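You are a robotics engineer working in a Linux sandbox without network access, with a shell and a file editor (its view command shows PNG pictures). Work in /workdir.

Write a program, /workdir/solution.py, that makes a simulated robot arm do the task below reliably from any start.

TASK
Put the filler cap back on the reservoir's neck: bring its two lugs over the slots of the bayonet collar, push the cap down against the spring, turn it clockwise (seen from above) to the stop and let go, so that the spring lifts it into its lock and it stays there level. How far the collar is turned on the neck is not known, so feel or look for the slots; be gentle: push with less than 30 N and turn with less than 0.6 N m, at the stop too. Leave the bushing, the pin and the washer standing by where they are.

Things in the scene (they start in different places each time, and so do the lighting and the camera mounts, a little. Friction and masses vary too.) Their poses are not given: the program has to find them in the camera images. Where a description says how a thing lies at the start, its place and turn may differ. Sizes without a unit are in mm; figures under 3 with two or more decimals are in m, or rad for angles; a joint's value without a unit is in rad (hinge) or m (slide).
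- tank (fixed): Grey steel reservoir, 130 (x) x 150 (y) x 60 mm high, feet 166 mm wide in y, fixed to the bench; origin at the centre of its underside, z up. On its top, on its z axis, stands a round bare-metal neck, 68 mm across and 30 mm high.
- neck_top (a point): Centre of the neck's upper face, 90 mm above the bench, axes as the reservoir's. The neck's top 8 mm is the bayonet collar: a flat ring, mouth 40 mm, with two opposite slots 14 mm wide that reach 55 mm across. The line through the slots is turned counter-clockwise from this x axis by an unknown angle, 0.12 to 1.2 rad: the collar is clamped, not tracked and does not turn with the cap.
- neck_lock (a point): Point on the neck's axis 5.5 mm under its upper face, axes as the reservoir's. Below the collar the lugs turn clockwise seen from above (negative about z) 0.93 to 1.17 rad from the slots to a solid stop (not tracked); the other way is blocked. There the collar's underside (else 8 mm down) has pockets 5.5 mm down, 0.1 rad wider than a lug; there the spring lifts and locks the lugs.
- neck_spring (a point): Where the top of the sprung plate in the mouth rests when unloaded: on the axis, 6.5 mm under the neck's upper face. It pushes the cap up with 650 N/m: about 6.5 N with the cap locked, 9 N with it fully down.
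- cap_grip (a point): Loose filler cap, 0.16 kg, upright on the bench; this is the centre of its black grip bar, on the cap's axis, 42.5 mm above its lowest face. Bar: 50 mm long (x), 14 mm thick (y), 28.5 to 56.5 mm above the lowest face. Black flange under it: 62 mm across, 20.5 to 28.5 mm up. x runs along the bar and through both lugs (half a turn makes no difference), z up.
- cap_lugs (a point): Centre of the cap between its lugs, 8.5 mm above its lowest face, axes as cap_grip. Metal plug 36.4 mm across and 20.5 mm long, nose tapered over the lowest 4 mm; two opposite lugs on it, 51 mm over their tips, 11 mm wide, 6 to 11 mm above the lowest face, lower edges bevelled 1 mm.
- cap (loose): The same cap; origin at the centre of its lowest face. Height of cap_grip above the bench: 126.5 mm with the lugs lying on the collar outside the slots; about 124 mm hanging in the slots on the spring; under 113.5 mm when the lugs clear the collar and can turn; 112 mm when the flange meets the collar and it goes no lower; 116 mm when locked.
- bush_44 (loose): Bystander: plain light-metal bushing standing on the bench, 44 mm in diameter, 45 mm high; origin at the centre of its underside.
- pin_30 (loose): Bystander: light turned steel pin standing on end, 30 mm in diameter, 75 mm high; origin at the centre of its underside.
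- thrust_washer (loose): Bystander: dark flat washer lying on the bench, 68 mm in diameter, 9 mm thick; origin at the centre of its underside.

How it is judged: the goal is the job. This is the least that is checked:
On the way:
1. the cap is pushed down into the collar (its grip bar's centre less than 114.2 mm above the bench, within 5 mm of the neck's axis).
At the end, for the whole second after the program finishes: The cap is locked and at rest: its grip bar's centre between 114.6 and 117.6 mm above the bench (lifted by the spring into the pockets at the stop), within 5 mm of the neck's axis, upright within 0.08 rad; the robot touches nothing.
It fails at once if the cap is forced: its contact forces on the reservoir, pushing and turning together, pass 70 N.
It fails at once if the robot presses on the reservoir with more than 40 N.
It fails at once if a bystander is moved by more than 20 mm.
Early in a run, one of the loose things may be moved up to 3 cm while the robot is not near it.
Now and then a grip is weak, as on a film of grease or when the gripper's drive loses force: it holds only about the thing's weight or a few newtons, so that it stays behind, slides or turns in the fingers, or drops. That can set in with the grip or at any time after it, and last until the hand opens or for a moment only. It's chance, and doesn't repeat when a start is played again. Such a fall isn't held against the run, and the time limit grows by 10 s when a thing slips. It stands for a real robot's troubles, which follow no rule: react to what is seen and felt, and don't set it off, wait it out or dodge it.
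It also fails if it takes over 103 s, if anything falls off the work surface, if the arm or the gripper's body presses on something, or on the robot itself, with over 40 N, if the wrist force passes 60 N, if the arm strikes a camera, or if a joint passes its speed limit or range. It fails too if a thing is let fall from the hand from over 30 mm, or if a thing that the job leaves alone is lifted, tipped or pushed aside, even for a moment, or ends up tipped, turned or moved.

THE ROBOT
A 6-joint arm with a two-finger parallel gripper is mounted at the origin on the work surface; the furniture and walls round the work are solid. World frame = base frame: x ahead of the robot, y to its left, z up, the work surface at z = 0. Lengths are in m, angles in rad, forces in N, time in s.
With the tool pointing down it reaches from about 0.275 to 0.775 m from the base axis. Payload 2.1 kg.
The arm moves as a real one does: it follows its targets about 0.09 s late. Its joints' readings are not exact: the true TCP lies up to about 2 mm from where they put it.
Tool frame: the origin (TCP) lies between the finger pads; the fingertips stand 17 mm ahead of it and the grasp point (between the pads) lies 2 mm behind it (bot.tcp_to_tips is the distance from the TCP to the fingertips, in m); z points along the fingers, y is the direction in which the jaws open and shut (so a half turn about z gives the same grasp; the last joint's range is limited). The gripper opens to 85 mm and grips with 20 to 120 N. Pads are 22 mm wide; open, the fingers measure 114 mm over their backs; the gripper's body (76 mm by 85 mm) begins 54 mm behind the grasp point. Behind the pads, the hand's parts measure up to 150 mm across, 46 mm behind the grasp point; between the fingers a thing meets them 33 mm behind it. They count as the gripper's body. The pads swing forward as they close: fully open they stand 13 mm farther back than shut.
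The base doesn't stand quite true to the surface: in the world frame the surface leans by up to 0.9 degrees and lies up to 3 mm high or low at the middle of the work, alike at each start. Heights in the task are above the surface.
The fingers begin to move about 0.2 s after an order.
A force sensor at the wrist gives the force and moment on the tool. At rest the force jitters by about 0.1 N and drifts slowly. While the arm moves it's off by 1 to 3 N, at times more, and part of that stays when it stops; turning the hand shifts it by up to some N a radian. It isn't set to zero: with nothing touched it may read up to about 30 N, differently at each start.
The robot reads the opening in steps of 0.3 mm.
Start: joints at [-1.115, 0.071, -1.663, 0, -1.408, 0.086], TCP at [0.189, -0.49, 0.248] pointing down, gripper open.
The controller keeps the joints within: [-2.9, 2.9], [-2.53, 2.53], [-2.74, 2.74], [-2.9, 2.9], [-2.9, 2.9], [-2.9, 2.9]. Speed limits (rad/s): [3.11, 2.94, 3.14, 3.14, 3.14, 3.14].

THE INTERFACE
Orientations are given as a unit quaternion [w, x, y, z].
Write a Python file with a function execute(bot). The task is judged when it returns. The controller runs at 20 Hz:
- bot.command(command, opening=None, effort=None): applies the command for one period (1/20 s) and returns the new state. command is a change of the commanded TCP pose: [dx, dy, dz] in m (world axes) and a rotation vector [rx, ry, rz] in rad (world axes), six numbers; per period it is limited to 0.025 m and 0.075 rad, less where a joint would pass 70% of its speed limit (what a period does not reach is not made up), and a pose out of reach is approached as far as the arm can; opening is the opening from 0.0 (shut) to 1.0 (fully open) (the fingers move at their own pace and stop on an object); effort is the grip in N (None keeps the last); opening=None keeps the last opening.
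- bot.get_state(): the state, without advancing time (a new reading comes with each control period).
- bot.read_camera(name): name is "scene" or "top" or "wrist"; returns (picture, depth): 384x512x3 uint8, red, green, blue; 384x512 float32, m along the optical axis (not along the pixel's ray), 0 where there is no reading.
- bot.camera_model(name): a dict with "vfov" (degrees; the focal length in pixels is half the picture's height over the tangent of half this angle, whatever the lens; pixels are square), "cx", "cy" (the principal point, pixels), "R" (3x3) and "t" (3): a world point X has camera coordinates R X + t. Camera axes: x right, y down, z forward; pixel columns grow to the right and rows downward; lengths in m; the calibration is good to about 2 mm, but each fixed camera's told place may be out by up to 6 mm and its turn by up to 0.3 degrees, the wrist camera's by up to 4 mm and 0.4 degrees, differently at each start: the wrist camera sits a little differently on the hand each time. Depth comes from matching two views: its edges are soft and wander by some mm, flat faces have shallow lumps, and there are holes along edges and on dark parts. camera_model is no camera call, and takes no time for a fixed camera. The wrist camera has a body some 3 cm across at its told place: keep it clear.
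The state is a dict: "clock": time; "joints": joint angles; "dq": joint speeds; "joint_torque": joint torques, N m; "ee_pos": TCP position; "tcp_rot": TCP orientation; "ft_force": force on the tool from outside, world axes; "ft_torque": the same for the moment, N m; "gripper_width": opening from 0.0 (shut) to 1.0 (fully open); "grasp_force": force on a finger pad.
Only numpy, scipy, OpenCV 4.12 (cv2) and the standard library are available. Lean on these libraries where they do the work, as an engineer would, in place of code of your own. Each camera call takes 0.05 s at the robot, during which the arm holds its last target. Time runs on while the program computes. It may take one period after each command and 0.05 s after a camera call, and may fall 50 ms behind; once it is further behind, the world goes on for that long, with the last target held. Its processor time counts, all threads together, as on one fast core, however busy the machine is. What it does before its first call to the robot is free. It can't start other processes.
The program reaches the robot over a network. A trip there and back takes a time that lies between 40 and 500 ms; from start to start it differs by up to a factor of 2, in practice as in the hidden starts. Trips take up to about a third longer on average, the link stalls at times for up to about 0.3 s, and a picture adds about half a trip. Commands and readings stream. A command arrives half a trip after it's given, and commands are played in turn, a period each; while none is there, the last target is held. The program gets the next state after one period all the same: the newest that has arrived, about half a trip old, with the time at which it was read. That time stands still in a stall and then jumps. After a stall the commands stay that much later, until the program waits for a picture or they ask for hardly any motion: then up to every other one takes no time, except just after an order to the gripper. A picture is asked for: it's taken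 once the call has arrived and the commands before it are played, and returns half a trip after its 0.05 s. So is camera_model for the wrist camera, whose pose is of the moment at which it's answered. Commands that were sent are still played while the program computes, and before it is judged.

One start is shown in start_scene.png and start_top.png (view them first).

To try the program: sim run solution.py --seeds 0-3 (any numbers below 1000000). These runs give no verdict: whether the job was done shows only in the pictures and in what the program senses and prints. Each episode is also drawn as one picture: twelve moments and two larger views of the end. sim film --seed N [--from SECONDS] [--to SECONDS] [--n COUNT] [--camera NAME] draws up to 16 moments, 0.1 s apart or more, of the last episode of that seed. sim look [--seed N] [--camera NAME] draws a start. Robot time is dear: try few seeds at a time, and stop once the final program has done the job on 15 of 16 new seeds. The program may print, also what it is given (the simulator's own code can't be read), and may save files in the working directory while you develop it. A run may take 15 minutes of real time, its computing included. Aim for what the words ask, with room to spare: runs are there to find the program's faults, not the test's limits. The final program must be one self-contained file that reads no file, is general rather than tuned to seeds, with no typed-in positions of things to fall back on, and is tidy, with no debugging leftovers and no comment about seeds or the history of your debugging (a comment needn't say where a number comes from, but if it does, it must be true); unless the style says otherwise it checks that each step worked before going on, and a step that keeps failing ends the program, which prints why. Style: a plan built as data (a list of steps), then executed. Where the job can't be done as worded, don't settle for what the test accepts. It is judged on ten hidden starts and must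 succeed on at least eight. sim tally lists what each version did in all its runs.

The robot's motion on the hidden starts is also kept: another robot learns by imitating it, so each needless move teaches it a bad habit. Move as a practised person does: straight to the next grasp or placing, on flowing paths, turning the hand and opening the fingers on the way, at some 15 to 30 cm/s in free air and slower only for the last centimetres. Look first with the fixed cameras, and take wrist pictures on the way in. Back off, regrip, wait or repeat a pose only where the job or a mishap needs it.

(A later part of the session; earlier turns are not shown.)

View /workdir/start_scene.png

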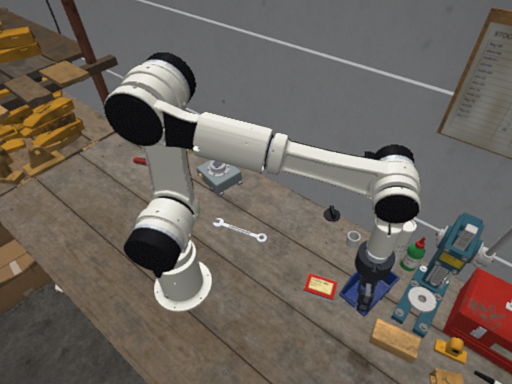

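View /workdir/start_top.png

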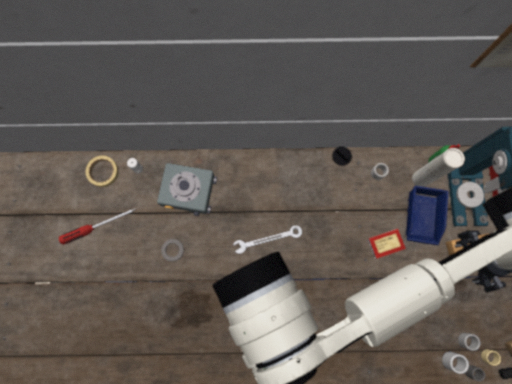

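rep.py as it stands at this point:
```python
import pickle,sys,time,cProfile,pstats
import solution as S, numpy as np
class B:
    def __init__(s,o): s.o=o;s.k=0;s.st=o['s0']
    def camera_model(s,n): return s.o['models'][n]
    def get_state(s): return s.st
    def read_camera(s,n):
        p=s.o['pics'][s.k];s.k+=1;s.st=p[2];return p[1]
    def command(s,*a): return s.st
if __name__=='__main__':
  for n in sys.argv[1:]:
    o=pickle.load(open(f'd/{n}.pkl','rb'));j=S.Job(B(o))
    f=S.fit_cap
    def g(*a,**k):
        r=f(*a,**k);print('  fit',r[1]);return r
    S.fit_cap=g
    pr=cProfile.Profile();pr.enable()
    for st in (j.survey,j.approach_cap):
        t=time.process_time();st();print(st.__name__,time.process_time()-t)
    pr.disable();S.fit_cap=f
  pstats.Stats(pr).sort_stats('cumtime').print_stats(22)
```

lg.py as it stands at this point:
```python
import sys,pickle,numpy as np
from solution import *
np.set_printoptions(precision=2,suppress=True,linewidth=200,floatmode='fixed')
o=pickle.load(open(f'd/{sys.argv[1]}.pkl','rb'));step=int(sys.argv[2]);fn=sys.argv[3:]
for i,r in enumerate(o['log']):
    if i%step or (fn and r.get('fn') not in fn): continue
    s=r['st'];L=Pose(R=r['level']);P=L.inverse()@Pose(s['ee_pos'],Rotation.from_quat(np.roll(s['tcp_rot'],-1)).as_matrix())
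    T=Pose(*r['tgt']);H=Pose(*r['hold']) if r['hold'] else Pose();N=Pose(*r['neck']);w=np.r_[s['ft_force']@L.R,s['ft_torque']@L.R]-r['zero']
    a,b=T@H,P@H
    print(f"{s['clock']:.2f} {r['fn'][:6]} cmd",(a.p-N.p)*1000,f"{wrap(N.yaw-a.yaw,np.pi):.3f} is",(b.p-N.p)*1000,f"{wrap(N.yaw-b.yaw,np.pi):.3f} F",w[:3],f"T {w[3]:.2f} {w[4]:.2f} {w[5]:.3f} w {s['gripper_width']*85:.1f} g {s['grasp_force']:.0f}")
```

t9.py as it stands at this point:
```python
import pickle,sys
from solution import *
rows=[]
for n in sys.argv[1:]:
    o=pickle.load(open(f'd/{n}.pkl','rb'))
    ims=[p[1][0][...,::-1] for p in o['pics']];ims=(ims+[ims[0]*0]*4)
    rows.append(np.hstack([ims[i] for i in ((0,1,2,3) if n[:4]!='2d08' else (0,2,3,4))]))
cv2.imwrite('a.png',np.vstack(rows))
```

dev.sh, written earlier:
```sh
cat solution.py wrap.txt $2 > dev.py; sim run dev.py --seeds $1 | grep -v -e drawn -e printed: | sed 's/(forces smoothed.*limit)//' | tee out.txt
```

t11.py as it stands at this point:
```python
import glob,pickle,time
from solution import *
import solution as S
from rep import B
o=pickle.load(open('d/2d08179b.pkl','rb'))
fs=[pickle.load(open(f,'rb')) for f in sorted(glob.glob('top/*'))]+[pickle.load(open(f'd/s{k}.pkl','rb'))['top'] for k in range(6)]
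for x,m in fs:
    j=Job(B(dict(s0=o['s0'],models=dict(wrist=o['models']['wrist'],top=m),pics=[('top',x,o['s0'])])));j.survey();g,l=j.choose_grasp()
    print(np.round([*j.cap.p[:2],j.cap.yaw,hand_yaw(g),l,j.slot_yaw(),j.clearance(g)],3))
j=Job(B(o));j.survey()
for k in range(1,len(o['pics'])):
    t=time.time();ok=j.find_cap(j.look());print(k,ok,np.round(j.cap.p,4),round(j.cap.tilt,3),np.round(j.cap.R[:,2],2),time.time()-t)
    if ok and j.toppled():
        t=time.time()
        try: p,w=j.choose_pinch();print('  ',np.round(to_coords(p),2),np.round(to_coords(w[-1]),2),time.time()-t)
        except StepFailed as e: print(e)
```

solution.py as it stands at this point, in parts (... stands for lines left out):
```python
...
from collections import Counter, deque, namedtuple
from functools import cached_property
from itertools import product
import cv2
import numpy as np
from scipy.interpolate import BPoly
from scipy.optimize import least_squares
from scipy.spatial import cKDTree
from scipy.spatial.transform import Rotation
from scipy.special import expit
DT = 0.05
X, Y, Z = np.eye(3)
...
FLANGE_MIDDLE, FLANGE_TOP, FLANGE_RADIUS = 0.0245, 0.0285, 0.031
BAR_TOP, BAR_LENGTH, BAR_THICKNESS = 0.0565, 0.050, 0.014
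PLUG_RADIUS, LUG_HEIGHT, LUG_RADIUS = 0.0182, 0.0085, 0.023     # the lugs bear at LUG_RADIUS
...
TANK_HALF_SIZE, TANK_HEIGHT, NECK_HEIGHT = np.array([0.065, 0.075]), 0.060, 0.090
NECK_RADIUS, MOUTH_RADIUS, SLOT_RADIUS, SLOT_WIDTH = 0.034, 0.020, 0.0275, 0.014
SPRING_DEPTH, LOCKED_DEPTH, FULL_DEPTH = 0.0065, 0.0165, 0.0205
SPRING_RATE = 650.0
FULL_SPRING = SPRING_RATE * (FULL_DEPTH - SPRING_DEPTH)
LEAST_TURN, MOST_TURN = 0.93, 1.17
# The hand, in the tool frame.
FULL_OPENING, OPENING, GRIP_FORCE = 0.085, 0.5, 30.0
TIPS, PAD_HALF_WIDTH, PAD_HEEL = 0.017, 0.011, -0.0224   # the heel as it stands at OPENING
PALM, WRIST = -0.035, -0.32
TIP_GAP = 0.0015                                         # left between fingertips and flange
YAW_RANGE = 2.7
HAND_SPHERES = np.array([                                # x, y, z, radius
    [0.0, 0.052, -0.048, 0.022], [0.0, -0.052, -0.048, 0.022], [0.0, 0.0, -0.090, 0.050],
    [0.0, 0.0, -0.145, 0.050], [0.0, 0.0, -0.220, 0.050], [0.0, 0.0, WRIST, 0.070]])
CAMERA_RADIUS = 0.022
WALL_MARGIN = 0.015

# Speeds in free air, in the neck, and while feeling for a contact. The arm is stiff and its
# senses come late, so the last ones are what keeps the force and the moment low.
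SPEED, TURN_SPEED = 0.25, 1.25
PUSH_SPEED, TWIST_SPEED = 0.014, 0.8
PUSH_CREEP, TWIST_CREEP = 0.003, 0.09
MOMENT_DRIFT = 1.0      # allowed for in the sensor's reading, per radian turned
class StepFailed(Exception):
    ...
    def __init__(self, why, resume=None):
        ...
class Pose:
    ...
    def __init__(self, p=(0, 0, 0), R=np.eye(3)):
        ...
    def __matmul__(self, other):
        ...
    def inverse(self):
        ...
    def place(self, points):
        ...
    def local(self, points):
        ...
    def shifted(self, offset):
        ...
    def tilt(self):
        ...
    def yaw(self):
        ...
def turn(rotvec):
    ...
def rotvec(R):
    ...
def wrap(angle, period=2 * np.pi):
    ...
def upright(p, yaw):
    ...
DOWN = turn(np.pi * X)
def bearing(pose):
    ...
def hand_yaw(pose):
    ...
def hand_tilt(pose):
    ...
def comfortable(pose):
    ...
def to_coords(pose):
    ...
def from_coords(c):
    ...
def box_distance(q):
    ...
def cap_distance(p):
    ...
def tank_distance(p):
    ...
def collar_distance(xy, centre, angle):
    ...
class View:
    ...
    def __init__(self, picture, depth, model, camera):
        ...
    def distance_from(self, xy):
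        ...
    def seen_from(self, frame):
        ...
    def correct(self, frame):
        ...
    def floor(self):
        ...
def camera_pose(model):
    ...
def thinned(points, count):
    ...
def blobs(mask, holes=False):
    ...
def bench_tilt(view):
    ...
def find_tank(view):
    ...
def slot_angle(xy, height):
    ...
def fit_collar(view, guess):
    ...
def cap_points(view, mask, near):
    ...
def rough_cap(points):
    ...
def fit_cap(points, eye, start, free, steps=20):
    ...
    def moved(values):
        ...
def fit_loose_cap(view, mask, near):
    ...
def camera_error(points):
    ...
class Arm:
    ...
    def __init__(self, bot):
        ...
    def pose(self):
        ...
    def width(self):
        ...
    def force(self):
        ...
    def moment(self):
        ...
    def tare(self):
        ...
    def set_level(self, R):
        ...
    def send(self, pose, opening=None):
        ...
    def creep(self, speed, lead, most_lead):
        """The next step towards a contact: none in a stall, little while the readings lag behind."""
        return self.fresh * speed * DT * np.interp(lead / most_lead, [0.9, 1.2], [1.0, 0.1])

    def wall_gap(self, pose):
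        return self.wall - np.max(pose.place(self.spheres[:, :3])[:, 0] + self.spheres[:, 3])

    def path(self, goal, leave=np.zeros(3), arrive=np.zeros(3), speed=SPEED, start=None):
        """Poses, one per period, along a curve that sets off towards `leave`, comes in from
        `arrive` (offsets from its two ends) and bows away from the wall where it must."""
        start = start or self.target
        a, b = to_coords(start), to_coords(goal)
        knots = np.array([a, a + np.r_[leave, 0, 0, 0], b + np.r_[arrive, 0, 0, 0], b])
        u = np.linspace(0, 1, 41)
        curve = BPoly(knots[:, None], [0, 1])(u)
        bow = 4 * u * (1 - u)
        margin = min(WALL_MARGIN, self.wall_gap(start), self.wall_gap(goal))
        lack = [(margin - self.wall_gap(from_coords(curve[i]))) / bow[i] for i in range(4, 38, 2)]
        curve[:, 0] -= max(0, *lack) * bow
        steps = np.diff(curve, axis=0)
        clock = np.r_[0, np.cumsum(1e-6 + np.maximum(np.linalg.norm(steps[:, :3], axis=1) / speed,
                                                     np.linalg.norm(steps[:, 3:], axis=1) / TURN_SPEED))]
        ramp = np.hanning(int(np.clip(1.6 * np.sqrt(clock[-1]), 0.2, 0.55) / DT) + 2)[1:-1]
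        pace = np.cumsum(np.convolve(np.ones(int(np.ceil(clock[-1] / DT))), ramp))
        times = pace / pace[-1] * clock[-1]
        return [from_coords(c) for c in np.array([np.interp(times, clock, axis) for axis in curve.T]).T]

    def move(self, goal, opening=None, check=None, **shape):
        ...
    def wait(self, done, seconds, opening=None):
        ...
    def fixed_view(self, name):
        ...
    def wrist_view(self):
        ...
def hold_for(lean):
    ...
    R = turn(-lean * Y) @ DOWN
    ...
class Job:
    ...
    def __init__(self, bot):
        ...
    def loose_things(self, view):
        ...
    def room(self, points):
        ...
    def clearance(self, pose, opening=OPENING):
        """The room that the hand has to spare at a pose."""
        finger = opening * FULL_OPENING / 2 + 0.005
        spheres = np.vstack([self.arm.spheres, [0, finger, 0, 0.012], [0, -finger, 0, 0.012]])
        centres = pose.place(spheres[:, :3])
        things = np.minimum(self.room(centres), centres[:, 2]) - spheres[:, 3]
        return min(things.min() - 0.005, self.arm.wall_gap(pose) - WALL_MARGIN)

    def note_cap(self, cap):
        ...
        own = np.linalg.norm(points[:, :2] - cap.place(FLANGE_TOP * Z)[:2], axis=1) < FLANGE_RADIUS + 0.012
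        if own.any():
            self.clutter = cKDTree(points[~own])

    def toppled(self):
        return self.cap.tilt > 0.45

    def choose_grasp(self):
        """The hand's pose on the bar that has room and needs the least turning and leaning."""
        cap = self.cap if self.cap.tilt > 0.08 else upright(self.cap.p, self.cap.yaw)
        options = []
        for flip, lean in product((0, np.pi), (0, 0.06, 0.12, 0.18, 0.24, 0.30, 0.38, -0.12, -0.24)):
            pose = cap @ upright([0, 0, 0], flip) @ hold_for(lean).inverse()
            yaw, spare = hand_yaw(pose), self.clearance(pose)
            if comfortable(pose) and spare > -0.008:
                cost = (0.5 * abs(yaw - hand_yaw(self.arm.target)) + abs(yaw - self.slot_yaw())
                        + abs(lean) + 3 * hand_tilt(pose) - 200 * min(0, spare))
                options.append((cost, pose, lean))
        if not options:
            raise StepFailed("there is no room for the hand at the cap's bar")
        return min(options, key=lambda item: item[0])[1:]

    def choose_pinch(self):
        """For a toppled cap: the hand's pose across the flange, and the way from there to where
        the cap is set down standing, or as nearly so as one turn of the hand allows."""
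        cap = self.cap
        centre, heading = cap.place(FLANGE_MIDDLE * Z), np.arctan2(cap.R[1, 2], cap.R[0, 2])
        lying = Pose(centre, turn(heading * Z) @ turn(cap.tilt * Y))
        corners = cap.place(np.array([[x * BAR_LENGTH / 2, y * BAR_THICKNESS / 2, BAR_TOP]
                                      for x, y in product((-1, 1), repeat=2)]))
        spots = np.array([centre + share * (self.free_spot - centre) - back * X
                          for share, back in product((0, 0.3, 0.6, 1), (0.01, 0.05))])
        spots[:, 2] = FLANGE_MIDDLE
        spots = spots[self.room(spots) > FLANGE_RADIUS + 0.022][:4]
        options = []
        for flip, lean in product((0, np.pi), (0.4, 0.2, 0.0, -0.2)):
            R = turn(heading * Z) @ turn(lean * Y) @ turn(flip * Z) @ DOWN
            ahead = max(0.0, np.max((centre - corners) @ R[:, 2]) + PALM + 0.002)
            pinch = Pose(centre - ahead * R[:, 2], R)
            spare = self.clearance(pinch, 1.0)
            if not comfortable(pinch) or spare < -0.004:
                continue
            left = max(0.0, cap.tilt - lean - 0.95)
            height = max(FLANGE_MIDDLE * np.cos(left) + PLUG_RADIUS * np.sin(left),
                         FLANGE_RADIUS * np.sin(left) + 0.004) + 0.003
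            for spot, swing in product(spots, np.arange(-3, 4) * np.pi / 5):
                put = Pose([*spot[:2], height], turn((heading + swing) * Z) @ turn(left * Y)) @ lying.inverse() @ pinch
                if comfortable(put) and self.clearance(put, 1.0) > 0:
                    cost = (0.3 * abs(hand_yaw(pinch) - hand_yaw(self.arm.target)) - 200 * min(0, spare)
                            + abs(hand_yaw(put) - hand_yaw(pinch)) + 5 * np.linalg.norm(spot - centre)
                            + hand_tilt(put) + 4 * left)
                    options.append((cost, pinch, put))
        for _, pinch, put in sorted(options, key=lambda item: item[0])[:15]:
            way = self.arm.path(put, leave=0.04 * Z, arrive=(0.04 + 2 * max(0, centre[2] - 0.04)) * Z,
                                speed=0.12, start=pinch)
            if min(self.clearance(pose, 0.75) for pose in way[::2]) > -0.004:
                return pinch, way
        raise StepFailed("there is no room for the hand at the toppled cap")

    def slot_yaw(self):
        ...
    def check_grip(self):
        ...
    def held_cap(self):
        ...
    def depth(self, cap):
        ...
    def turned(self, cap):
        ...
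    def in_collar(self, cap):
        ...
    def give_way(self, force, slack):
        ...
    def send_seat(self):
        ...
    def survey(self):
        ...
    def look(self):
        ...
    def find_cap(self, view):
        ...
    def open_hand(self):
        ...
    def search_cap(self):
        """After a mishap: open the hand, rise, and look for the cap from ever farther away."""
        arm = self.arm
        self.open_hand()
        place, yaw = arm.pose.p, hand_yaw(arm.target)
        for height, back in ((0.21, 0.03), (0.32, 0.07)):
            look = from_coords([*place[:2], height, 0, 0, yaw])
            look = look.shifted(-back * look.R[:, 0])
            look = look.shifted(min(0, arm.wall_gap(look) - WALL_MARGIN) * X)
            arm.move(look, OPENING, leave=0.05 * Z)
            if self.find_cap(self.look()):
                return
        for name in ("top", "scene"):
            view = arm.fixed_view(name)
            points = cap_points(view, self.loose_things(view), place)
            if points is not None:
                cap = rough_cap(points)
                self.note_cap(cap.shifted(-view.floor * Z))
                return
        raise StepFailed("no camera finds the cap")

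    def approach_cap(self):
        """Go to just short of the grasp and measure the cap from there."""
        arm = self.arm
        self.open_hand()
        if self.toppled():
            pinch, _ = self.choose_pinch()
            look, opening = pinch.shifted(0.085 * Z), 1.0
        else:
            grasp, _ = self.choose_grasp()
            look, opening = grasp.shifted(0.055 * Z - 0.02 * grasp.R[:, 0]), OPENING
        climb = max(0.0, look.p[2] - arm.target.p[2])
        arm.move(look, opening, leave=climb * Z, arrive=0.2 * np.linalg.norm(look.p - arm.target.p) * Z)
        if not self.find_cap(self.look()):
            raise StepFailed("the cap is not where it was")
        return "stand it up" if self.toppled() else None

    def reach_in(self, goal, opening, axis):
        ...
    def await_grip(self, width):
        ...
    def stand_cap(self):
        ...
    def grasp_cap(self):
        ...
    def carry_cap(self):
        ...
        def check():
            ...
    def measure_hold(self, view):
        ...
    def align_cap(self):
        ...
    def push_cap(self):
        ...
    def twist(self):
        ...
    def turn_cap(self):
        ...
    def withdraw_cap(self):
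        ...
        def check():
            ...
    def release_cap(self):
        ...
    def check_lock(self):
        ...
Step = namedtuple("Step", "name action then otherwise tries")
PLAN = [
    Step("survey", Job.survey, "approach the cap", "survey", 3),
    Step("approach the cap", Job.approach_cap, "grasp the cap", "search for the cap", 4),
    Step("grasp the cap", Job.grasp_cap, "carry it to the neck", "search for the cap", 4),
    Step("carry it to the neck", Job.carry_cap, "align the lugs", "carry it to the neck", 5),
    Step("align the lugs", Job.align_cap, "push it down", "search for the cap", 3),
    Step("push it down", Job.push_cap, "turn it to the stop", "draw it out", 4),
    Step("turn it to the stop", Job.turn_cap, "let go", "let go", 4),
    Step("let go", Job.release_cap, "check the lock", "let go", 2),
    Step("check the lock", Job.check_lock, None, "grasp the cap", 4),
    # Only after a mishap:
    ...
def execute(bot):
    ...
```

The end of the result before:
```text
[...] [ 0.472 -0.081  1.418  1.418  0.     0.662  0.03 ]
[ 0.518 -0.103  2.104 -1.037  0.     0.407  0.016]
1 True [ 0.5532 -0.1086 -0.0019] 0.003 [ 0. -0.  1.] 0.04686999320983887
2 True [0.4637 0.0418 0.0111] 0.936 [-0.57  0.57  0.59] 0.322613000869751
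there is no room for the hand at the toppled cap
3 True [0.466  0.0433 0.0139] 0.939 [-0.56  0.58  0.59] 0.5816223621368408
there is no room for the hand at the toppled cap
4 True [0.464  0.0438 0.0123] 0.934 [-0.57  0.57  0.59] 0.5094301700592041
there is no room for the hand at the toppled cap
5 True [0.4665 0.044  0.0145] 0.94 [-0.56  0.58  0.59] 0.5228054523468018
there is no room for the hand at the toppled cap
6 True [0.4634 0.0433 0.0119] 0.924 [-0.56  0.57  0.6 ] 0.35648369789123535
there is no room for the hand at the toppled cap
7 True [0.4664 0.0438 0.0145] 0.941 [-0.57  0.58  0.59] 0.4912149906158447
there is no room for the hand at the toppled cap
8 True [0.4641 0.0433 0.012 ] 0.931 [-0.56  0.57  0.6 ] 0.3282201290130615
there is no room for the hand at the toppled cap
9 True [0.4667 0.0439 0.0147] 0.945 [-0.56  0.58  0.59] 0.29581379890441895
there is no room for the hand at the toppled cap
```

```bash
cd /workdir; python3 - <<'E'
s=open('solution.py').read()
def rep(a,b):
    global s
    assert s.count(a)==1,a
    s=s.replace(a,b)
def between(a,b,new):
    global s
    i=s.index(a);j=s.index(b,i) if b else len(s)
    s=s[:i]+new+s[j:]
rep("[0.0, 0.052, -0.048, 0.022], [0.0, -0.052, -0.048, 0.022], [0.0, 0.0, -0.090, 0.050],","[0.0, 0.053, -0.081, 0.017], [0.0, -0.053, -0.081, 0.017], [0.0, 0.0, -0.090, 0.050],")
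between("        finger = opening * FULL_OPENING / 2 + 0.005","        centres = pose.place",'''        pad = opening * FULL_OPENING / 2
        finger = np.array([[0, pad + 0.005, 0, 0.012], [0, pad + 0.018, -0.048, 0.015]])
        spheres = np.vstack([self.arm.spheres, finger, finger * [1, -1, 1, 1]])
''')
between("    def choose_grasp","    def choose_pinch",'''    def choose_grasp(self):
        """The hand's pose on the bar that has room and needs the least turning and tilting.

        Near the wall the hand leans along the bar, or rolls across it, which rocks the cap a
        little as the pads close.
        """
        cap = self.cap if self.cap.tilt > 0.08 else upright(self.cap.p, self.cap.yaw)
        bar, now = Pose((FLANGE_TOP + BAR_TOP) / 2 * Z), hand_yaw(self.arm.target)
        options = []
        for roll in (0, 0.1, -0.1, 0.2, -0.2, 0.3, -0.3):
            rocked = cap @ bar @ Pose(0.03 * abs(roll) * Z, turn(roll * X)) @ bar.inverse()
            for flip, lean in product((0, np.pi), (0, 0.06, 0.12, 0.18, 0.24, 0.32, 0.40, -0.12, -0.24)):
                pose = rocked @ upright([0, 0, 0], flip) @ hold_for(lean).inverse()
                yaw, spare = hand_yaw(pose), self.clearance(pose)
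                if comfortable(pose) and spare > -0.008:
                    cost = (0.5 * abs(yaw - now) + abs(yaw - self.slot_yaw()) + 4 * abs(lean)
                            + 10 * abs(roll) - 200 * min(0, spare))
                    options.append((cost, pose, lean, spare))
            if options and min(options, key=lambda item: item[0])[3] > -0.004:
                break
        if not options:
            raise StepFailed("there is no room for the hand at the cap's bar")
        return min(options, key=lambda item: item[0])[1:3]

''')
rep('''    def path(self, goal,''','''    def off_wall(self, pose):
        return pose.shifted(min(0, self.wall_gap(pose) - WALL_MARGIN) * X)

    def path(self, goal,''')
rep('''            look = look.shifted(-back * look.R[:, 0])
            look = look.shifted(min(0, arm.wall_gap(look) - WALL_MARGIN) * X)
            arm.move(look, OPENING, leave=0.05 * Z)''','''            arm.move(arm.off_wall(look.shifted(-back * look.R[:, 0])), OPENING, leave=0.05 * Z)''')
rep("        arm.move(look, opening, leave=climb * Z, arrive=0.2 * np.linalg.norm(look.p - arm.target.p) * Z)","""        distance = np.linalg.norm(look.p - arm.target.p)
        arm.move(arm.off_wall(look), opening, leave=climb * Z, arrive=0.2 * distance * Z)""")
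open('solution.py','w').write(s)
E
cat > t12.py <<'E'
import pickle,time
from solution import *
from rep import B
o=pickle.load(open('d/2d08179b.pkl','rb'));j=Job(B(o));j.survey();j.arm.wall=.617
for x in (.53,.55,.562):
  for yaw in np.arange(-1.5,1.6,.3):
    j.note_cap(upright([x,-.15,0],yaw));t=time.time()
    try: g,l=j.choose_grasp();print(x,round(yaw,1),np.round([hand_yaw(g),l,hand_tilt(g),j.clearance(g),time.time()-t],3))
    except StepFailed as e: print(x,yaw,e)
E
python3 t12.py; sh dev.sh 6-11 x3.txt
```

```text
0.53 -1.5 [-1.5    0.     0.     0.002  0.007]
0.53 -1.2 [-1.2    0.     0.     0.002  0.007]
0.53 -0.9 [-0.9    0.12   0.12   0.002  0.006]
0.53 -0.6 [-0.6    0.24   0.24   0.006  0.006]
0.53 -0.3 [-0.3    0.24   0.24   0.002  0.005]
0.53 0.0 [0.    0.24  0.24  0.002 0.006]
0.53 0.3 [0.3   0.24  0.24  0.006 0.006]
0.53 0.6 [ 0.6    0.12   0.12  -0.001  0.006]
0.53 0.9 [0.9   0.    0.    0.002 0.005]
0.53 1.2 [1.2   0.    0.    0.002 0.006]
0.53 1.5 [1.5   0.    0.    0.002 0.006]
0.55 -1.5 [-1.5    0.     0.2    0.     0.016]
0.55 -1.2 [-1.2e+00  4.0e-01  4.0e-01 -1.0e-03  3.0e-03]
0.55 -0.9 [-0.9    0.32   0.32   0.002  0.003]
0.55 -0.6 [-0.6    0.4    0.4    0.007  0.003]
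0.55 -0.3 [-0.3    0.4    0.4    0.007  0.003]
0.55 0.0 [0.    0.4   0.4   0.008 0.003]
0.55 0.3 [ 0.3    0.32   0.32  -0.001  0.003]
0.55 0.6 [0.6   0.32  0.32  0.005 0.003]
0.55 0.9 [0.9   0.18  0.18  0.    0.003]
0.55 1.2 [ 1.2e+00  4.0e-01  4.0e-01 -1.0e-03  3.0e-03]
0.55 1.5 [1.5   0.    0.2   0.    0.013]
0.562 -1.5 [-1.5    0.     0.3   -0.002  0.016]
0.562 -1.2 [-1.224e+00  2.400e-01  3.110e-01 -1.000e-03  1.100e-02]
0.562 -0.9 [-0.9    0.4    0.4   -0.002  0.003]
0.562 -0.6 [-0.6    0.4    0.4   -0.005  0.024]
0.562 -0.3 [-0.3    0.4    0.4   -0.005  0.019]
0.562 0.0 [ 0.     0.4    0.4   -0.004  0.019]
0.562 0.3 [ 0.3    0.4    0.4   -0.001  0.003]
0.562 0.6 [0.6   0.4   0.4   0.004 0.003]
0.562 0.9 [0.9   0.32  0.32  0.001 0.003]
0.562 1.2 [ 1.224e+00  2.400e-01  3.110e-01 -1.000e-03  1.300e-02]
0.562 1.5 [ 1.5    0.     0.3   -0.002  0.018]
seed 6: ran (25.28 s, 0.49 s of it while the program computed)
  peaks : {'wrist_N': 16.84, 'joint_speed': 0.26}
    drop at tick 5
    Step 'carry it to the neck' failed at 5.8 s: the cap has left the fingers.
    The cap is locked: 16.3 mm down, turned 1.15 rad, tilted 0.006 rad.
    log 2d2e74f9 mount [-0.     -0.0021  0.0035] lean -0.007331773222812601 neck [0.447  0.1298 0.0894] cap [0.4464 0.1292 0.0731] wall 0.6207518
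    peak push 17.8 lateral 4.8 twist 0.52 slide [ 0.1096 -0.      2.3272] mingrip 0.0
    appro@0.3 grasp@3.5 carry@4.9 searc@5.9 appro@7.5 grasp@9.0 carry@10.4 align@12.2 push_@13.2 turn_@16.2 relea@22.3 check@23.7
seed 7: ran (26.62 s, 2.37 s of it while the program computed)
  peaks : {'wrist_N': 9.28, 'joint_speed': 0.36}
    drop at tick 13
    Step 'carry it to the neck' failed at 6.3 s: the cap has left the fingers.
    Step 'approach the cap' failed at 7.9 s: there is no room for the hand at the toppled cap.
    Step 'approach the cap' failed at 15.1 s: the cap is not where it was.
    Step 'approach the cap' failed at 20.1 s: the cap is not where it was.
    Step 'approach the cap' failed at 24.5 s: the cap is not where it was.
    Giving up: that step has failed 4 times.
    log 18334681 mount [0.     0.0002 0.0016] lean 0.0 neck [0.4708 0.1853 0.09  ] cap [-0.0709 -0.5064 -0.0074] wall 0.6197924
    appro@0.3 grasp@3.6 carry@5.0 searc@6.4 appro@11.2 searc@15.7 appro@18.4 searc@20.2 appro@22.8
seed 8: ran (61.3 s, 1.41 s of it while the program computed)
  peaks : {'wrist_N': 14.88, 'joint_speed': 0.68}
    drop at tick 14
    Step 'carry it to the neck' failed at 6.4 s: the cap has left the fingers.
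    The cap is locked: 16.5 mm down, turned 1.06 rad, tilted 0.010 rad.
    log 01c6b8f9 mount [0.0007 0.0005 0.0019] lean 0.03711552923452523 neck [0.4184 0.1988 0.0906] cap [0.4173 0.1982 0.0741] wall 0.6201726
    peak push 16.0 lateral 14.7 twist 0.39 slide [-0.826   0.      2.2382] mingrip 0.0
    appro@0.6 grasp@3.4 carry@5.0 searc@6.5 appro@8.5 stand@11.3 searc@16.4 appro@18.2 grasp@20.3 carry@21.8 align@24.1 push_@25.6 turn_@29.4 relea@58.1 check@59.5
seed 9: ran (15.3 s, 3.05 s of it while the program computed)
  peaks : {'wrist_N': 5.9, 'joint_speed': 0.26}
    drop at tick 20
    Step 'carry it to the neck' failed at 6.5 s: the cap has left the fingers.
    Step 'approach the cap' failed at 8.0 s: there is no room for the hand at the toppled cap.
    Step 'approach the cap' failed at 9.7 s: there is no room for the hand at the toppled cap.
    Step 'approach the cap' failed at 11.4 s: there is no room for the hand at the toppled cap.
    Step 'approach the cap' failed at 13.1 s: there is no room for the hand at the toppled cap.
    Giving up: that step has failed 4 times.
    log 2d08179b mount [-0.0001 -0.0025  0.0021] lean -0.17999999999999997 neck [0.485  0.1723 0.09  ] cap [0.4891 0.0376 0.0403] wall 0.62643933
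    appro@0.3 grasp@3.4 carry@4.8 searc@6.5
seed 10: ran (22.87 s, 0.12 s of it while the program computed)
  peaks : {'wrist_N': 19.19, 'joint_speed': 0.25}
    drop at tick 4
    Step 'carry it to the neck' failed at 5.5 s: the cap has left the fingers.
    The cap is locked: 16.4 mm down, turned 0.93 rad, tilted 0.005 rad.
    log 1d121864 mount [ 0.0023  0.0016 -0.0013] lean -0.002086951143231073 neck [0.4591 0.1264 0.0897] cap [0.4593 0.1263 0.0733] wall 0.6221175
    peak push 20.1 lateral 6.0 twist 0.43 slide [ 0.4022 -0.      2.4934] mingrip 0.0
    appro@0.4 grasp@2.9 carry@4.4 searc@5.5 appro@7.5 grasp@9.1 carry@10.6 align@12.8 push_@13.8 turn_@17.0 relea@19.9 check@21.2
seed 11: ran (25.44 s, 0.23 s of it while the program computed)
  peaks : {'wrist_N': 20.54, 'joint_speed': 0.27}
    drop at tick 3
    Step 'carry it to the neck' failed at 6.0 s: the cap has left the fingers.
    The cap is locked: 16.9 mm down, turned 1.02 rad, tilted 0.013 rad.
    log 439aa110 mount [ 0.0027 -0.0019  0.0006] lean -0.055111149865968406 neck [0.4266 0.176  0.0923] cap [0.4259 0.1751 0.0754] wall 0.6117907
    peak push 20.1 lateral 7.8 twist 0.33 slide [-0.3301 -0.      3.4851] mingrip 0.0
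    appro@0.5 grasp@3.4 carry@5.1 searc@6.1 appro@7.9 grasp@9.5 carry@11.0 align@13.5 push_@14.6 turn_@17.7 relea@22.3 check@23.7
6 run
```

```bash
cd /workdir; python3 lg.py 01c6b8f9 6 push_cap turn_cap release_cap| cut -c1-150 | awk 'NR<45 || NR%8==0'; python3 lg.py 2d2e74f9 1 turn_cap release_cap| tail -45|head -26| cut -c1-150;  cat > t9.py <<'E'
import pickle,sys
from solution import *
rows=[]
for a in sys.argv[1:]:
    n,ks=a.split(':');o=pickle.load(open(f'd/{n}.pkl','rb'))
    rows.append(np.hstack([o['pics'][int(i)][1][0][...,::-1] for i in ks.split(',')]))
cv2.imwrite('a.png',np.vstack(rows))
E
python3 t9.py 18334681:2,3,4,5 01c6b8f9:2,3,4,6 2d08179b:1,2,3,4
```

View /workdir/a.png

```text
25.67 push_c cmd [ 0.01 -0.05  1.73] 0.000 is [-1.62 -1.72  3.93] -0.030 F [ 1.27 -5.89 -0.49] T 0.06 0.14 -0.070 w 13.3 g 34
25.96 push_c cmd [ 0.03 -0.17 -1.82] 0.000 is [-1.35 -1.22  2.21] -0.026 F [ 1.17 -5.87  0.13] T 0.05 0.15 -0.075 w 13.3 g 34
26.27 push_c cmd [ 0.04 -0.24 -3.69] 0.000 is [-1.69 -1.27 -1.70] -0.026 F [ 1.14 -6.05 -0.34] T 0.04 0.15 -0.074 w 13.3 g 34
26.55 push_c cmd [ 0.07 -0.35 -7.40] 0.000 is [-1.69 -1.27 -3.38] -0.027 F [ 0.99 -5.91 -0.12] T 0.04 0.15 -0.075 w 13.3 g 34
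26.87 push_c cmd [  0.09  -0.45 -11.05] 0.000 is [-1.55 -1.19 -7.06] -0.027 F [ 1.50 -4.85  0.77] T 0.17 0.02 -0.085 w 13.3 g 34
27.16 push_c cmd [  0.12  -0.52 -14.33] 0.000 is [ -1.39  -1.13 -10.38] -0.027 F [ 2.30 -4.49  3.80] T 0.31 -0.07 -0.095 w 13.3 g 34
27.47 push_c cmd [  0.15  -0.57 -17.00] 0.000 is [ -1.41  -1.17 -13.77] -0.027 F [ 2.70 -3.42  6.17] T 0.51 -0.09 -0.097 w 13.3 g 35
27.77 push_c cmd [  0.15  -0.57 -17.42] 0.000 is [ -1.41  -1.20 -16.30] -0.027 F [ 2.08 -3.01  7.92] T 0.62 0.00 -0.094 w 13.3 g 35
28.07 push_c cmd [  0.15  -0.57 -18.25] 0.000 is [ -1.41  -1.20 -16.75] -0.027 F [ 1.72 -3.17  8.13] T 0.61 0.08 -0.099 w 13.3 g 35
28.37 push_c cmd [  0.15  -0.57 -19.05] 0.000 is [ -1.40  -1.20 -17.53] -0.027 F [ 1.39 -3.10  8.44] T 0.63 0.12 -0.097 w 13.3 g 35
28.67 push_c cmd [  0.15  -0.57 -19.80] 0.000 is [ -1.39  -1.20 -18.29] -0.027 F [ 1.29 -3.12  9.06] T 0.62 0.16 -0.092 w 13.3 g 35
28.97 push_c cmd [  0.15  -0.57 -20.52] 0.000 is [ -1.40  -1.20 -19.01] -0.027 F [ 1.11 -3.18  9.63] T 0.59 0.17 -0.095 w 13.3 g 35
29.27 push_c cmd [  0.15  -0.57 -21.24] 0.000 is [ -1.40  -1.20 -19.66] -0.027 F [ 0.57 -3.31 10.63] T 0.59 0.26 -0.097 w 13.3 g 35
29.57 turn_c cmd [  0.15  -0.57 -19.62] 0.025 is [ -1.41  -1.20 -19.80] -0.027 F [-1.55 -3.90 16.01] T 0.49 0.66 -0.096 w 13.3 g 36
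29.88 turn_c cmd [  0.15  -0.57 -19.62] 0.045 is [ -1.52  -1.20 -19.76] -0.002 F [ 1.90 -2.68 10.50] T 0.83 -0.14 -0.009 w 13.3 g 35
30.18 turn_c cmd [  0.15  -0.57 -19.62] 0.067 is [ -1.55  -1.23 -19.76] 0.020 F [ 2.95 -2.55 10.30] T 0.84 -0.33 0.006 w 13.3 g 35
30.48 turn_c cmd [  0.15  -0.57 -19.62] 0.090 is [ -1.53  -1.30 -19.76] 0.042 F [ 4.18 -2.80  9.16] T 0.79 -0.58 0.026 w 13.3 g 35
30.77 turn_c cmd [  0.15  -0.57 -19.62] 0.112 is [ -1.46  -1.33 -19.73] 0.065 F [ 4.72 -3.52  8.48] T 0.70 -0.62 0.026 w 13.3 g 35
31.07 turn_c cmd [  0.15  -0.57 -19.62] 0.296 is [ -1.40  -1.33 -19.72] 0.098 F [ 4.70 -4.63  8.13] T 0.49 -0.70 0.028 w 13.3 g 35
31.37 turn_c cmd [  0.15  -0.57 -19.62] 0.536 is [ -1.50  -1.34 -19.91] 0.294 F [ 3.05 -7.14  3.95] T 0.12 -0.68 0.072 w 13.3 g 35
31.65 turn_c cmd [  0.15  -0.57 -19.62] 0.776 is [ -1.76  -0.97 -19.97] 0.520 F [ 0.36 -7.65  4.33] T 0.09 -0.40 0.064 w 13.3 g 35
31.97 turn_c cmd [  0.15  -0.57 -19.62] 0.891 is [ -1.65  -0.61 -19.95] 0.772 F [-1.07 -8.42  4.32] T 0.04 -0.34 0.055 w 13.3 g 35
32.27 turn_c cmd [  0.15  -0.57 -19.62] 0.894 is [ -1.63  -0.55 -19.87] 0.864 F [ -1.69 -10.58   1.81] T -0.28 -0.40 0.073 w 13.3 g 34
32.57 turn_c cmd [  0.15  -0.57 -19.62] 0.896 is [ -1.74  -0.39 -19.68] 0.867 F [ -3.24 -12.09  -1.65] T -0.63 -0.23 0.129 w 13.3 g 34
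32.88 turn_c cmd [  0.13  -0.65 -19.62] 0.899 is [ -1.79  -0.27 -19.53] 0.870 F [ -5.07 -13.25  -3.95] T -0.86 0.08 0.133 w 13.3 g 33
33.17 turn_c cmd [  0.07  -0.77 -19.62] 0.902 is [ -1.75  -0.26 -19.45] 0.873 F [ -6.20 -13.31  -5.39] T -0.92 0.28 0.176 w 13.3 g 33
33.47 turn_c cmd [  0.01  -0.91 -19.62] 0.904 is [ -1.75  -0.28 -19.43] 0.875 F [ -6.46 -12.82  -5.99] T -0.82 0.28 0.206 w 13.3 g 33
33.77 turn_c cmd [ -0.06  -1.04 -19.62] 0.907 is [ -1.73  -0.32 -19.38] 0.878 F [ -6.99 -12.50  -7.26] T -0.70 0.38 0.214 w 13.3 g 33
34.06 turn_c cmd [ -0.12  -1.15 -19.62] 0.910 is [ -1.70  -0.37 -19.34] 0.881 F [ -7.43 -11.98  -8.48] T -0.59 0.44 0.219 w 13.3 g 33
34.37 turn_c cmd [ -0.18  -1.23 -19.62] 0.913 is [ -1.69  -0.44 -19.30] 0.884 F [ -7.85 -10.79  -9.77] T -0.39 0.49 0.212 w 13.3 g 33
34.67 turn_c cmd [ -0.21  -1.27 -19.62] 0.915 is [ -1.68  -0.50 -19.27] 0.886 F [ -7.83  -9.60 -11.15] T -0.19 0.47 0.230 w 13.3 g 32
34.98 turn_c cmd [ -0.22  -1.28 -19.62] 0.918 is [ -1.65  -0.54 -19.23] 0.889 F [ -7.53  -8.79 -12.00] T -0.05 0.41 0.240 w 13.3 g 32
35.27 turn_c cmd [ -0.22  -1.28 -19.62] 0.921 is [ -1.64  -0.58 -19.21] 0.892 F [ -7.48  -8.39 -12.57] T 0.04 0.42 0.264 w 13.3 g 32
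35.57 turn_c cmd [ -0.22  -1.28 -19.62] 0.923 is [ -1.57  -0.55 -19.15] 0.895 F [ -7.51  -7.98 -12.08] T 0.13 0.40 0.129 w 13.3 g 32
35.87 turn_c cmd [ -0.22  -1.28 -19.62] 0.926 is [ -1.56  -0.57 -19.14] 0.897 F [ -7.44  -7.56 -12.33] T 0.22 0.37 0.144 w 13.3 g 32
36.17 turn_c cmd [ -0.22  -1.28 -19.62] 0.929 is [ -1.54  -0.61 -19.14] 0.900 F [ -7.23  -7.36 -12.36] T 0.26 0.32 0.169 w 13.3 g 32
36.47 turn_c cmd [ -0.22  -1.28 -19.62] 0.931 is [ -1.53  -0.62 -19.13] 0.902 F [ -7.14  -7.28 -12.30] T 0.26 0.28 0.199 w 13.3 g 32
36.77 turn_c cmd [ -0.22  -1.28 -19.62] 0.934 is [ -1.52  -0.63 -19.12] 0.905 F [ -6.89  -7.28 -11.93] T 0.28 0.25 0.228 w 13.3 g 32
37.06 turn_c cmd [ -0.22  -1.28 -19.62] 0.937 is [ -1.45  -0.60 -19.09] 0.908 F [ -6.34  -7.44 -11.47] T 0.23 0.16 0.081 w 13.3 g 32
37.38 turn_c cmd [ -0.22  -1.28 -19.62] 0.940 is [ -1.44  -0.62 -19.09] 0.911 F [ -5.83  -7.41 -11.14] T 0.26 0.06 0.123 w 13.3 g 32
37.67 turn_c cmd [ -0.22  -1.28 -19.62] 0.942 is [ -1.43  -0.60 -19.07] 0.913 F [ -5.58  -7.60 -10.56] T 0.22 -0.02 0.151 w 13.3 g 32
37.97 turn_c cmd [ -0.22  -1.28 -19.62] 0.945 is [ -1.43  -0.62 -19.07] 0.916 F [ -5.19  -7.56 -10.23] T 0.24 -0.11 0.176 w 13.3 g 33
38.27 turn_c cmd [ -0.22  -1.28 -19.62] 0.947 is [ -1.45  -0.61 -19.09] 0.919 F [-4.77 -7.97 -9.31] T 0.17 -0.15 0.203 w 13.3 g 33
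38.56 turn_c cmd [ -0.22  -1.28 -19.62] 0.950 is [ -1.45  -0.61 -19.09] 0.921 F [-4.33 -8.21 -9.05] T 0.13 -0.22 0.230 w 13.3 g 33
39.76 turn_c cmd [ -0.22  -1.28 -19.62] 0.961 is [ -1.39  -0.55 -19.05] 0.932 F [-2.96 -7.30 -5.20] T 0.34 -0.46 0.016 w 13.3 g 33
42.17 turn_c cmd [ -0.22  -1.28 -19.62] 0.982 is [ -1.44  -0.57 -19.12] 0.953 F [-0.18 -7.42 -2.62] T 0.30 -0.98 0.092 w 13.3 g 34
44.56 turn_c cmd [ -0.22  -1.28 -19.62] 1.003 is [ -1.47  -0.54 -19.14] 0.974 F [ 1.25 -7.89 -1.21] T 0.19 -1.18 0.087 w 13.3 g 34
46.97 turn_c cmd [ -0.22  -1.28 -19.62] 1.025 is [ -1.45  -0.49 -19.14] 0.996 F [ 1.00 -7.71  0.49] T 0.22 -1.16 0.031 w 13.3 g 34
49.38 turn_c cmd [ -0.22  -1.28 -19.62] 1.046 is [ -1.31  -0.40 -19.09] 1.017 F [ 1.35 -7.52  1.17] T 0.34 -1.24 0.135 w 13.3 g 34
51.77 turn_c cmd [ -0.22  -1.28 -19.62] 1.068 is [ -0.96   0.03 -18.66] 1.039 F [ 1.53 -6.28  4.18] T 0.69 -1.10 0.030 w 13.3 g 35
54.17 turn_c cmd [ -0.22  -1.28 -19.62] 1.090 is [ -0.68   0.31 -18.62] 1.060 F [ 2.86 -5.38  3.56] T 0.95 -1.35 0.053 w 13.3 g 35
56.57 turn_c cmd [ -0.22  -1.28 -19.62] 1.110 is [ -0.35   0.57 -18.57] 1.082 F [ 3.89 -4.35  2.70] T 1.18 -1.62 0.072 w 13.3 g 35
58.96 releas cmd [-1.68 -0.20  7.81] 1.090 is [ -2.06  -0.73 -19.40] 1.064 F [-3.53 -9.28  1.13] T 0.16 0.03 -0.056 w 42.6 g 0
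21.43 turn_c cmd [  0.00   0.00 -20.33] 1.106 is [  0.57  -0.33 -20.25] 1.086 F [1.97 3.11 8.97] T 0.28 0.51 -0.747 w 13.3 g 32
21.47 turn_c cmd [  0.00   0.00 -20.33] 1.111 is [  0.56  -0.33 -20.25] 1.090 F [2.10 3.07 8.96] T 0.29 0.50 -0.755 w 13.3 g 32
21.52 turn_c cmd [  0.00   0.00 -20.33] 1.115 is [  0.56  -0.33 -20.24] 1.094 F [2.05 3.21 8.84] T 0.30 0.50 -0.756 w 13.3 g 32
21.57 turn_c cmd [  0.00   0.00 -20.33] 1.119 is [  0.57  -0.32 -20.23] 1.099 F [1.97 3.06 8.96] T 0.30 0.50 -0.752 w 13.3 g 32
21.62 turn_c cmd [  0.00   0.00 -20.33] 1.124 is [  0.56  -0.32 -20.23] 1.103 F [2.25 3.26 8.90] T 0.32 0.47 -0.754 w 13.3 g 32
21.68 turn_c cmd [  0.00   0.00 -20.33] 1.128 is [  0.57  -0.33 -20.23] 1.108 F [2.38 3.20 8.94] T 0.31 0.48 -0.746 w 13.3 g 32
21.73 turn_c cmd [  0.00   0.00 -20.33] 1.133 is [  0.56  -0.33 -20.23] 1.112 F [2.15 3.36 9.16] T 0.32 0.47 -0.756 w 13.3 g 32
21.77 turn_c cmd [  0.00   0.00 -20.33] 1.137 is [  0.56  -0.33 -20.23] 1.116 F [2.19 3.15 9.05] T 0.30 0.48 -0.747 w 13.3 g 32
21.82 turn_c cmd [  0.00   0.00 -20.33] 1.142 is [  0.56  -0.33 -20.23] 1.121 F [2.60 3.42 8.80] T 0.32 0.45 -0.744 w 13.3 g 32
21.88 turn_c cmd [  0.00   0.00 -20.33] 1.146 is [  0.56  -0.34 -20.23] 1.125 F [2.48 3.34 8.99] T 0.31 0.46 -0.751 w 13.3 g 32
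21.93 turn_c cmd [  0.00   0.00 -20.33] 1.150 is [  0.55  -0.33 -20.23] 1.130 F [2.21 3.64 8.76] T 0.33 0.45 -0.760 w 13.3 g 32
21.98 turn_c cmd [  0.00   0.00 -20.33] 1.155 is [  0.56  -0.33 -20.22] 1.134 F [2.37 3.59 8.61] T 0.33 0.45 -0.752 w 13.3 g 32
22.02 turn_c cmd [  0.00   0.00 -20.33] 1.159 is [  0.55  -0.34 -20.22] 1.138 F [2.33 3.40 8.78] T 0.33 0.45 -0.756 w 13.3 g 32
22.07 turn_c cmd [  0.00   0.00 -20.33] 1.164 is [  0.53  -0.35 -20.23] 1.143 F [2.08 3.45 8.65] T 0.31 0.47 -0.751 w 13.3 g 32
22.12 turn_c cmd [  0.00   0.00 -20.33] 1.168 is [  0.51  -0.37 -20.22] 1.147 F [1.78 3.05 8.64] T 0.28 0.49 -0.725 w 13.3 g 32
22.17 turn_c cmd [  0.00   0.00 -20.33] 1.172 is [  0.49  -0.40 -20.22] 1.151 F [1.91 3.13 8.65] T 0.26 0.51 -0.691 w 13.3 g 32
22.23 turn_c cmd [  0.00   0.00 -20.33] 1.176 is [  0.48  -0.43 -20.22] 1.155 F [1.96 3.05 8.64] T 0.25 0.52 -0.570 w 13.3 g 32
22.27 turn_c cmd [  0.00   0.00 -20.33] 1.152 is [  0.48  -0.43 -20.21] 1.159 F [1.77 3.09 8.59] T 0.24 0.52 -0.472 w 13.3 g 32
22.32 releas cmd [  0.00   0.00 -20.33] 1.152 is [  0.47  -0.43 -20.21] 1.163 F [1.55 3.21 8.47] T 0.24 0.52 -0.381 w 13.3 g 32
22.37 releas cmd [  0.00   0.00 -20.33] 1.152 is [  0.48  -0.44 -20.21] 1.167 F [1.96 2.99 8.27] T 0.24 0.51 -0.302 w 13.3 g 33
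22.43 releas cmd [  0.00   0.00 -20.33] 1.152 is [  0.48  -0.44 -20.21] 1.170 F [1.97 2.91 7.99] T 0.23 0.51 -0.266 w 13.3 g 33
22.48 releas cmd [  0.00   0.00 -20.33] 1.152 is [  0.47  -0.44 -20.20] 1.163 F [2.12 3.30 7.89] T 0.28 0.50 -0.479 w 13.3 g 32
22.52 releas cmd [  0.00   0.00 -20.33] 1.152 is [  0.48  -0.43 -20.21] 1.157 F [1.73 3.59 7.92] T 0.36 0.50 -0.613 w 13.3 g 32
22.57 releas cmd [  0.00   0.00 -20.33] 1.152 is [  0.48  -0.44 -20.20] 1.155 F [1.76 3.57 7.88] T 0.37 0.51 -0.659 w 13.3 g 32
22.62 releas cmd [  0.00   0.00 -20.33] 1.152 is [  0.47  -0.44 -20.21] 1.154 F [1.70 3.60 7.73] T 0.37 0.51 -0.681 w 13.3 g 32
22.68 releas cmd [  0.00   0.00 -20.33] 1.152 is [  0.45  -0.42 -20.22] 1.153 F [2.60 5.29 6.99] T 0.66 0.33 -0.808 w 18.1 g 3
```

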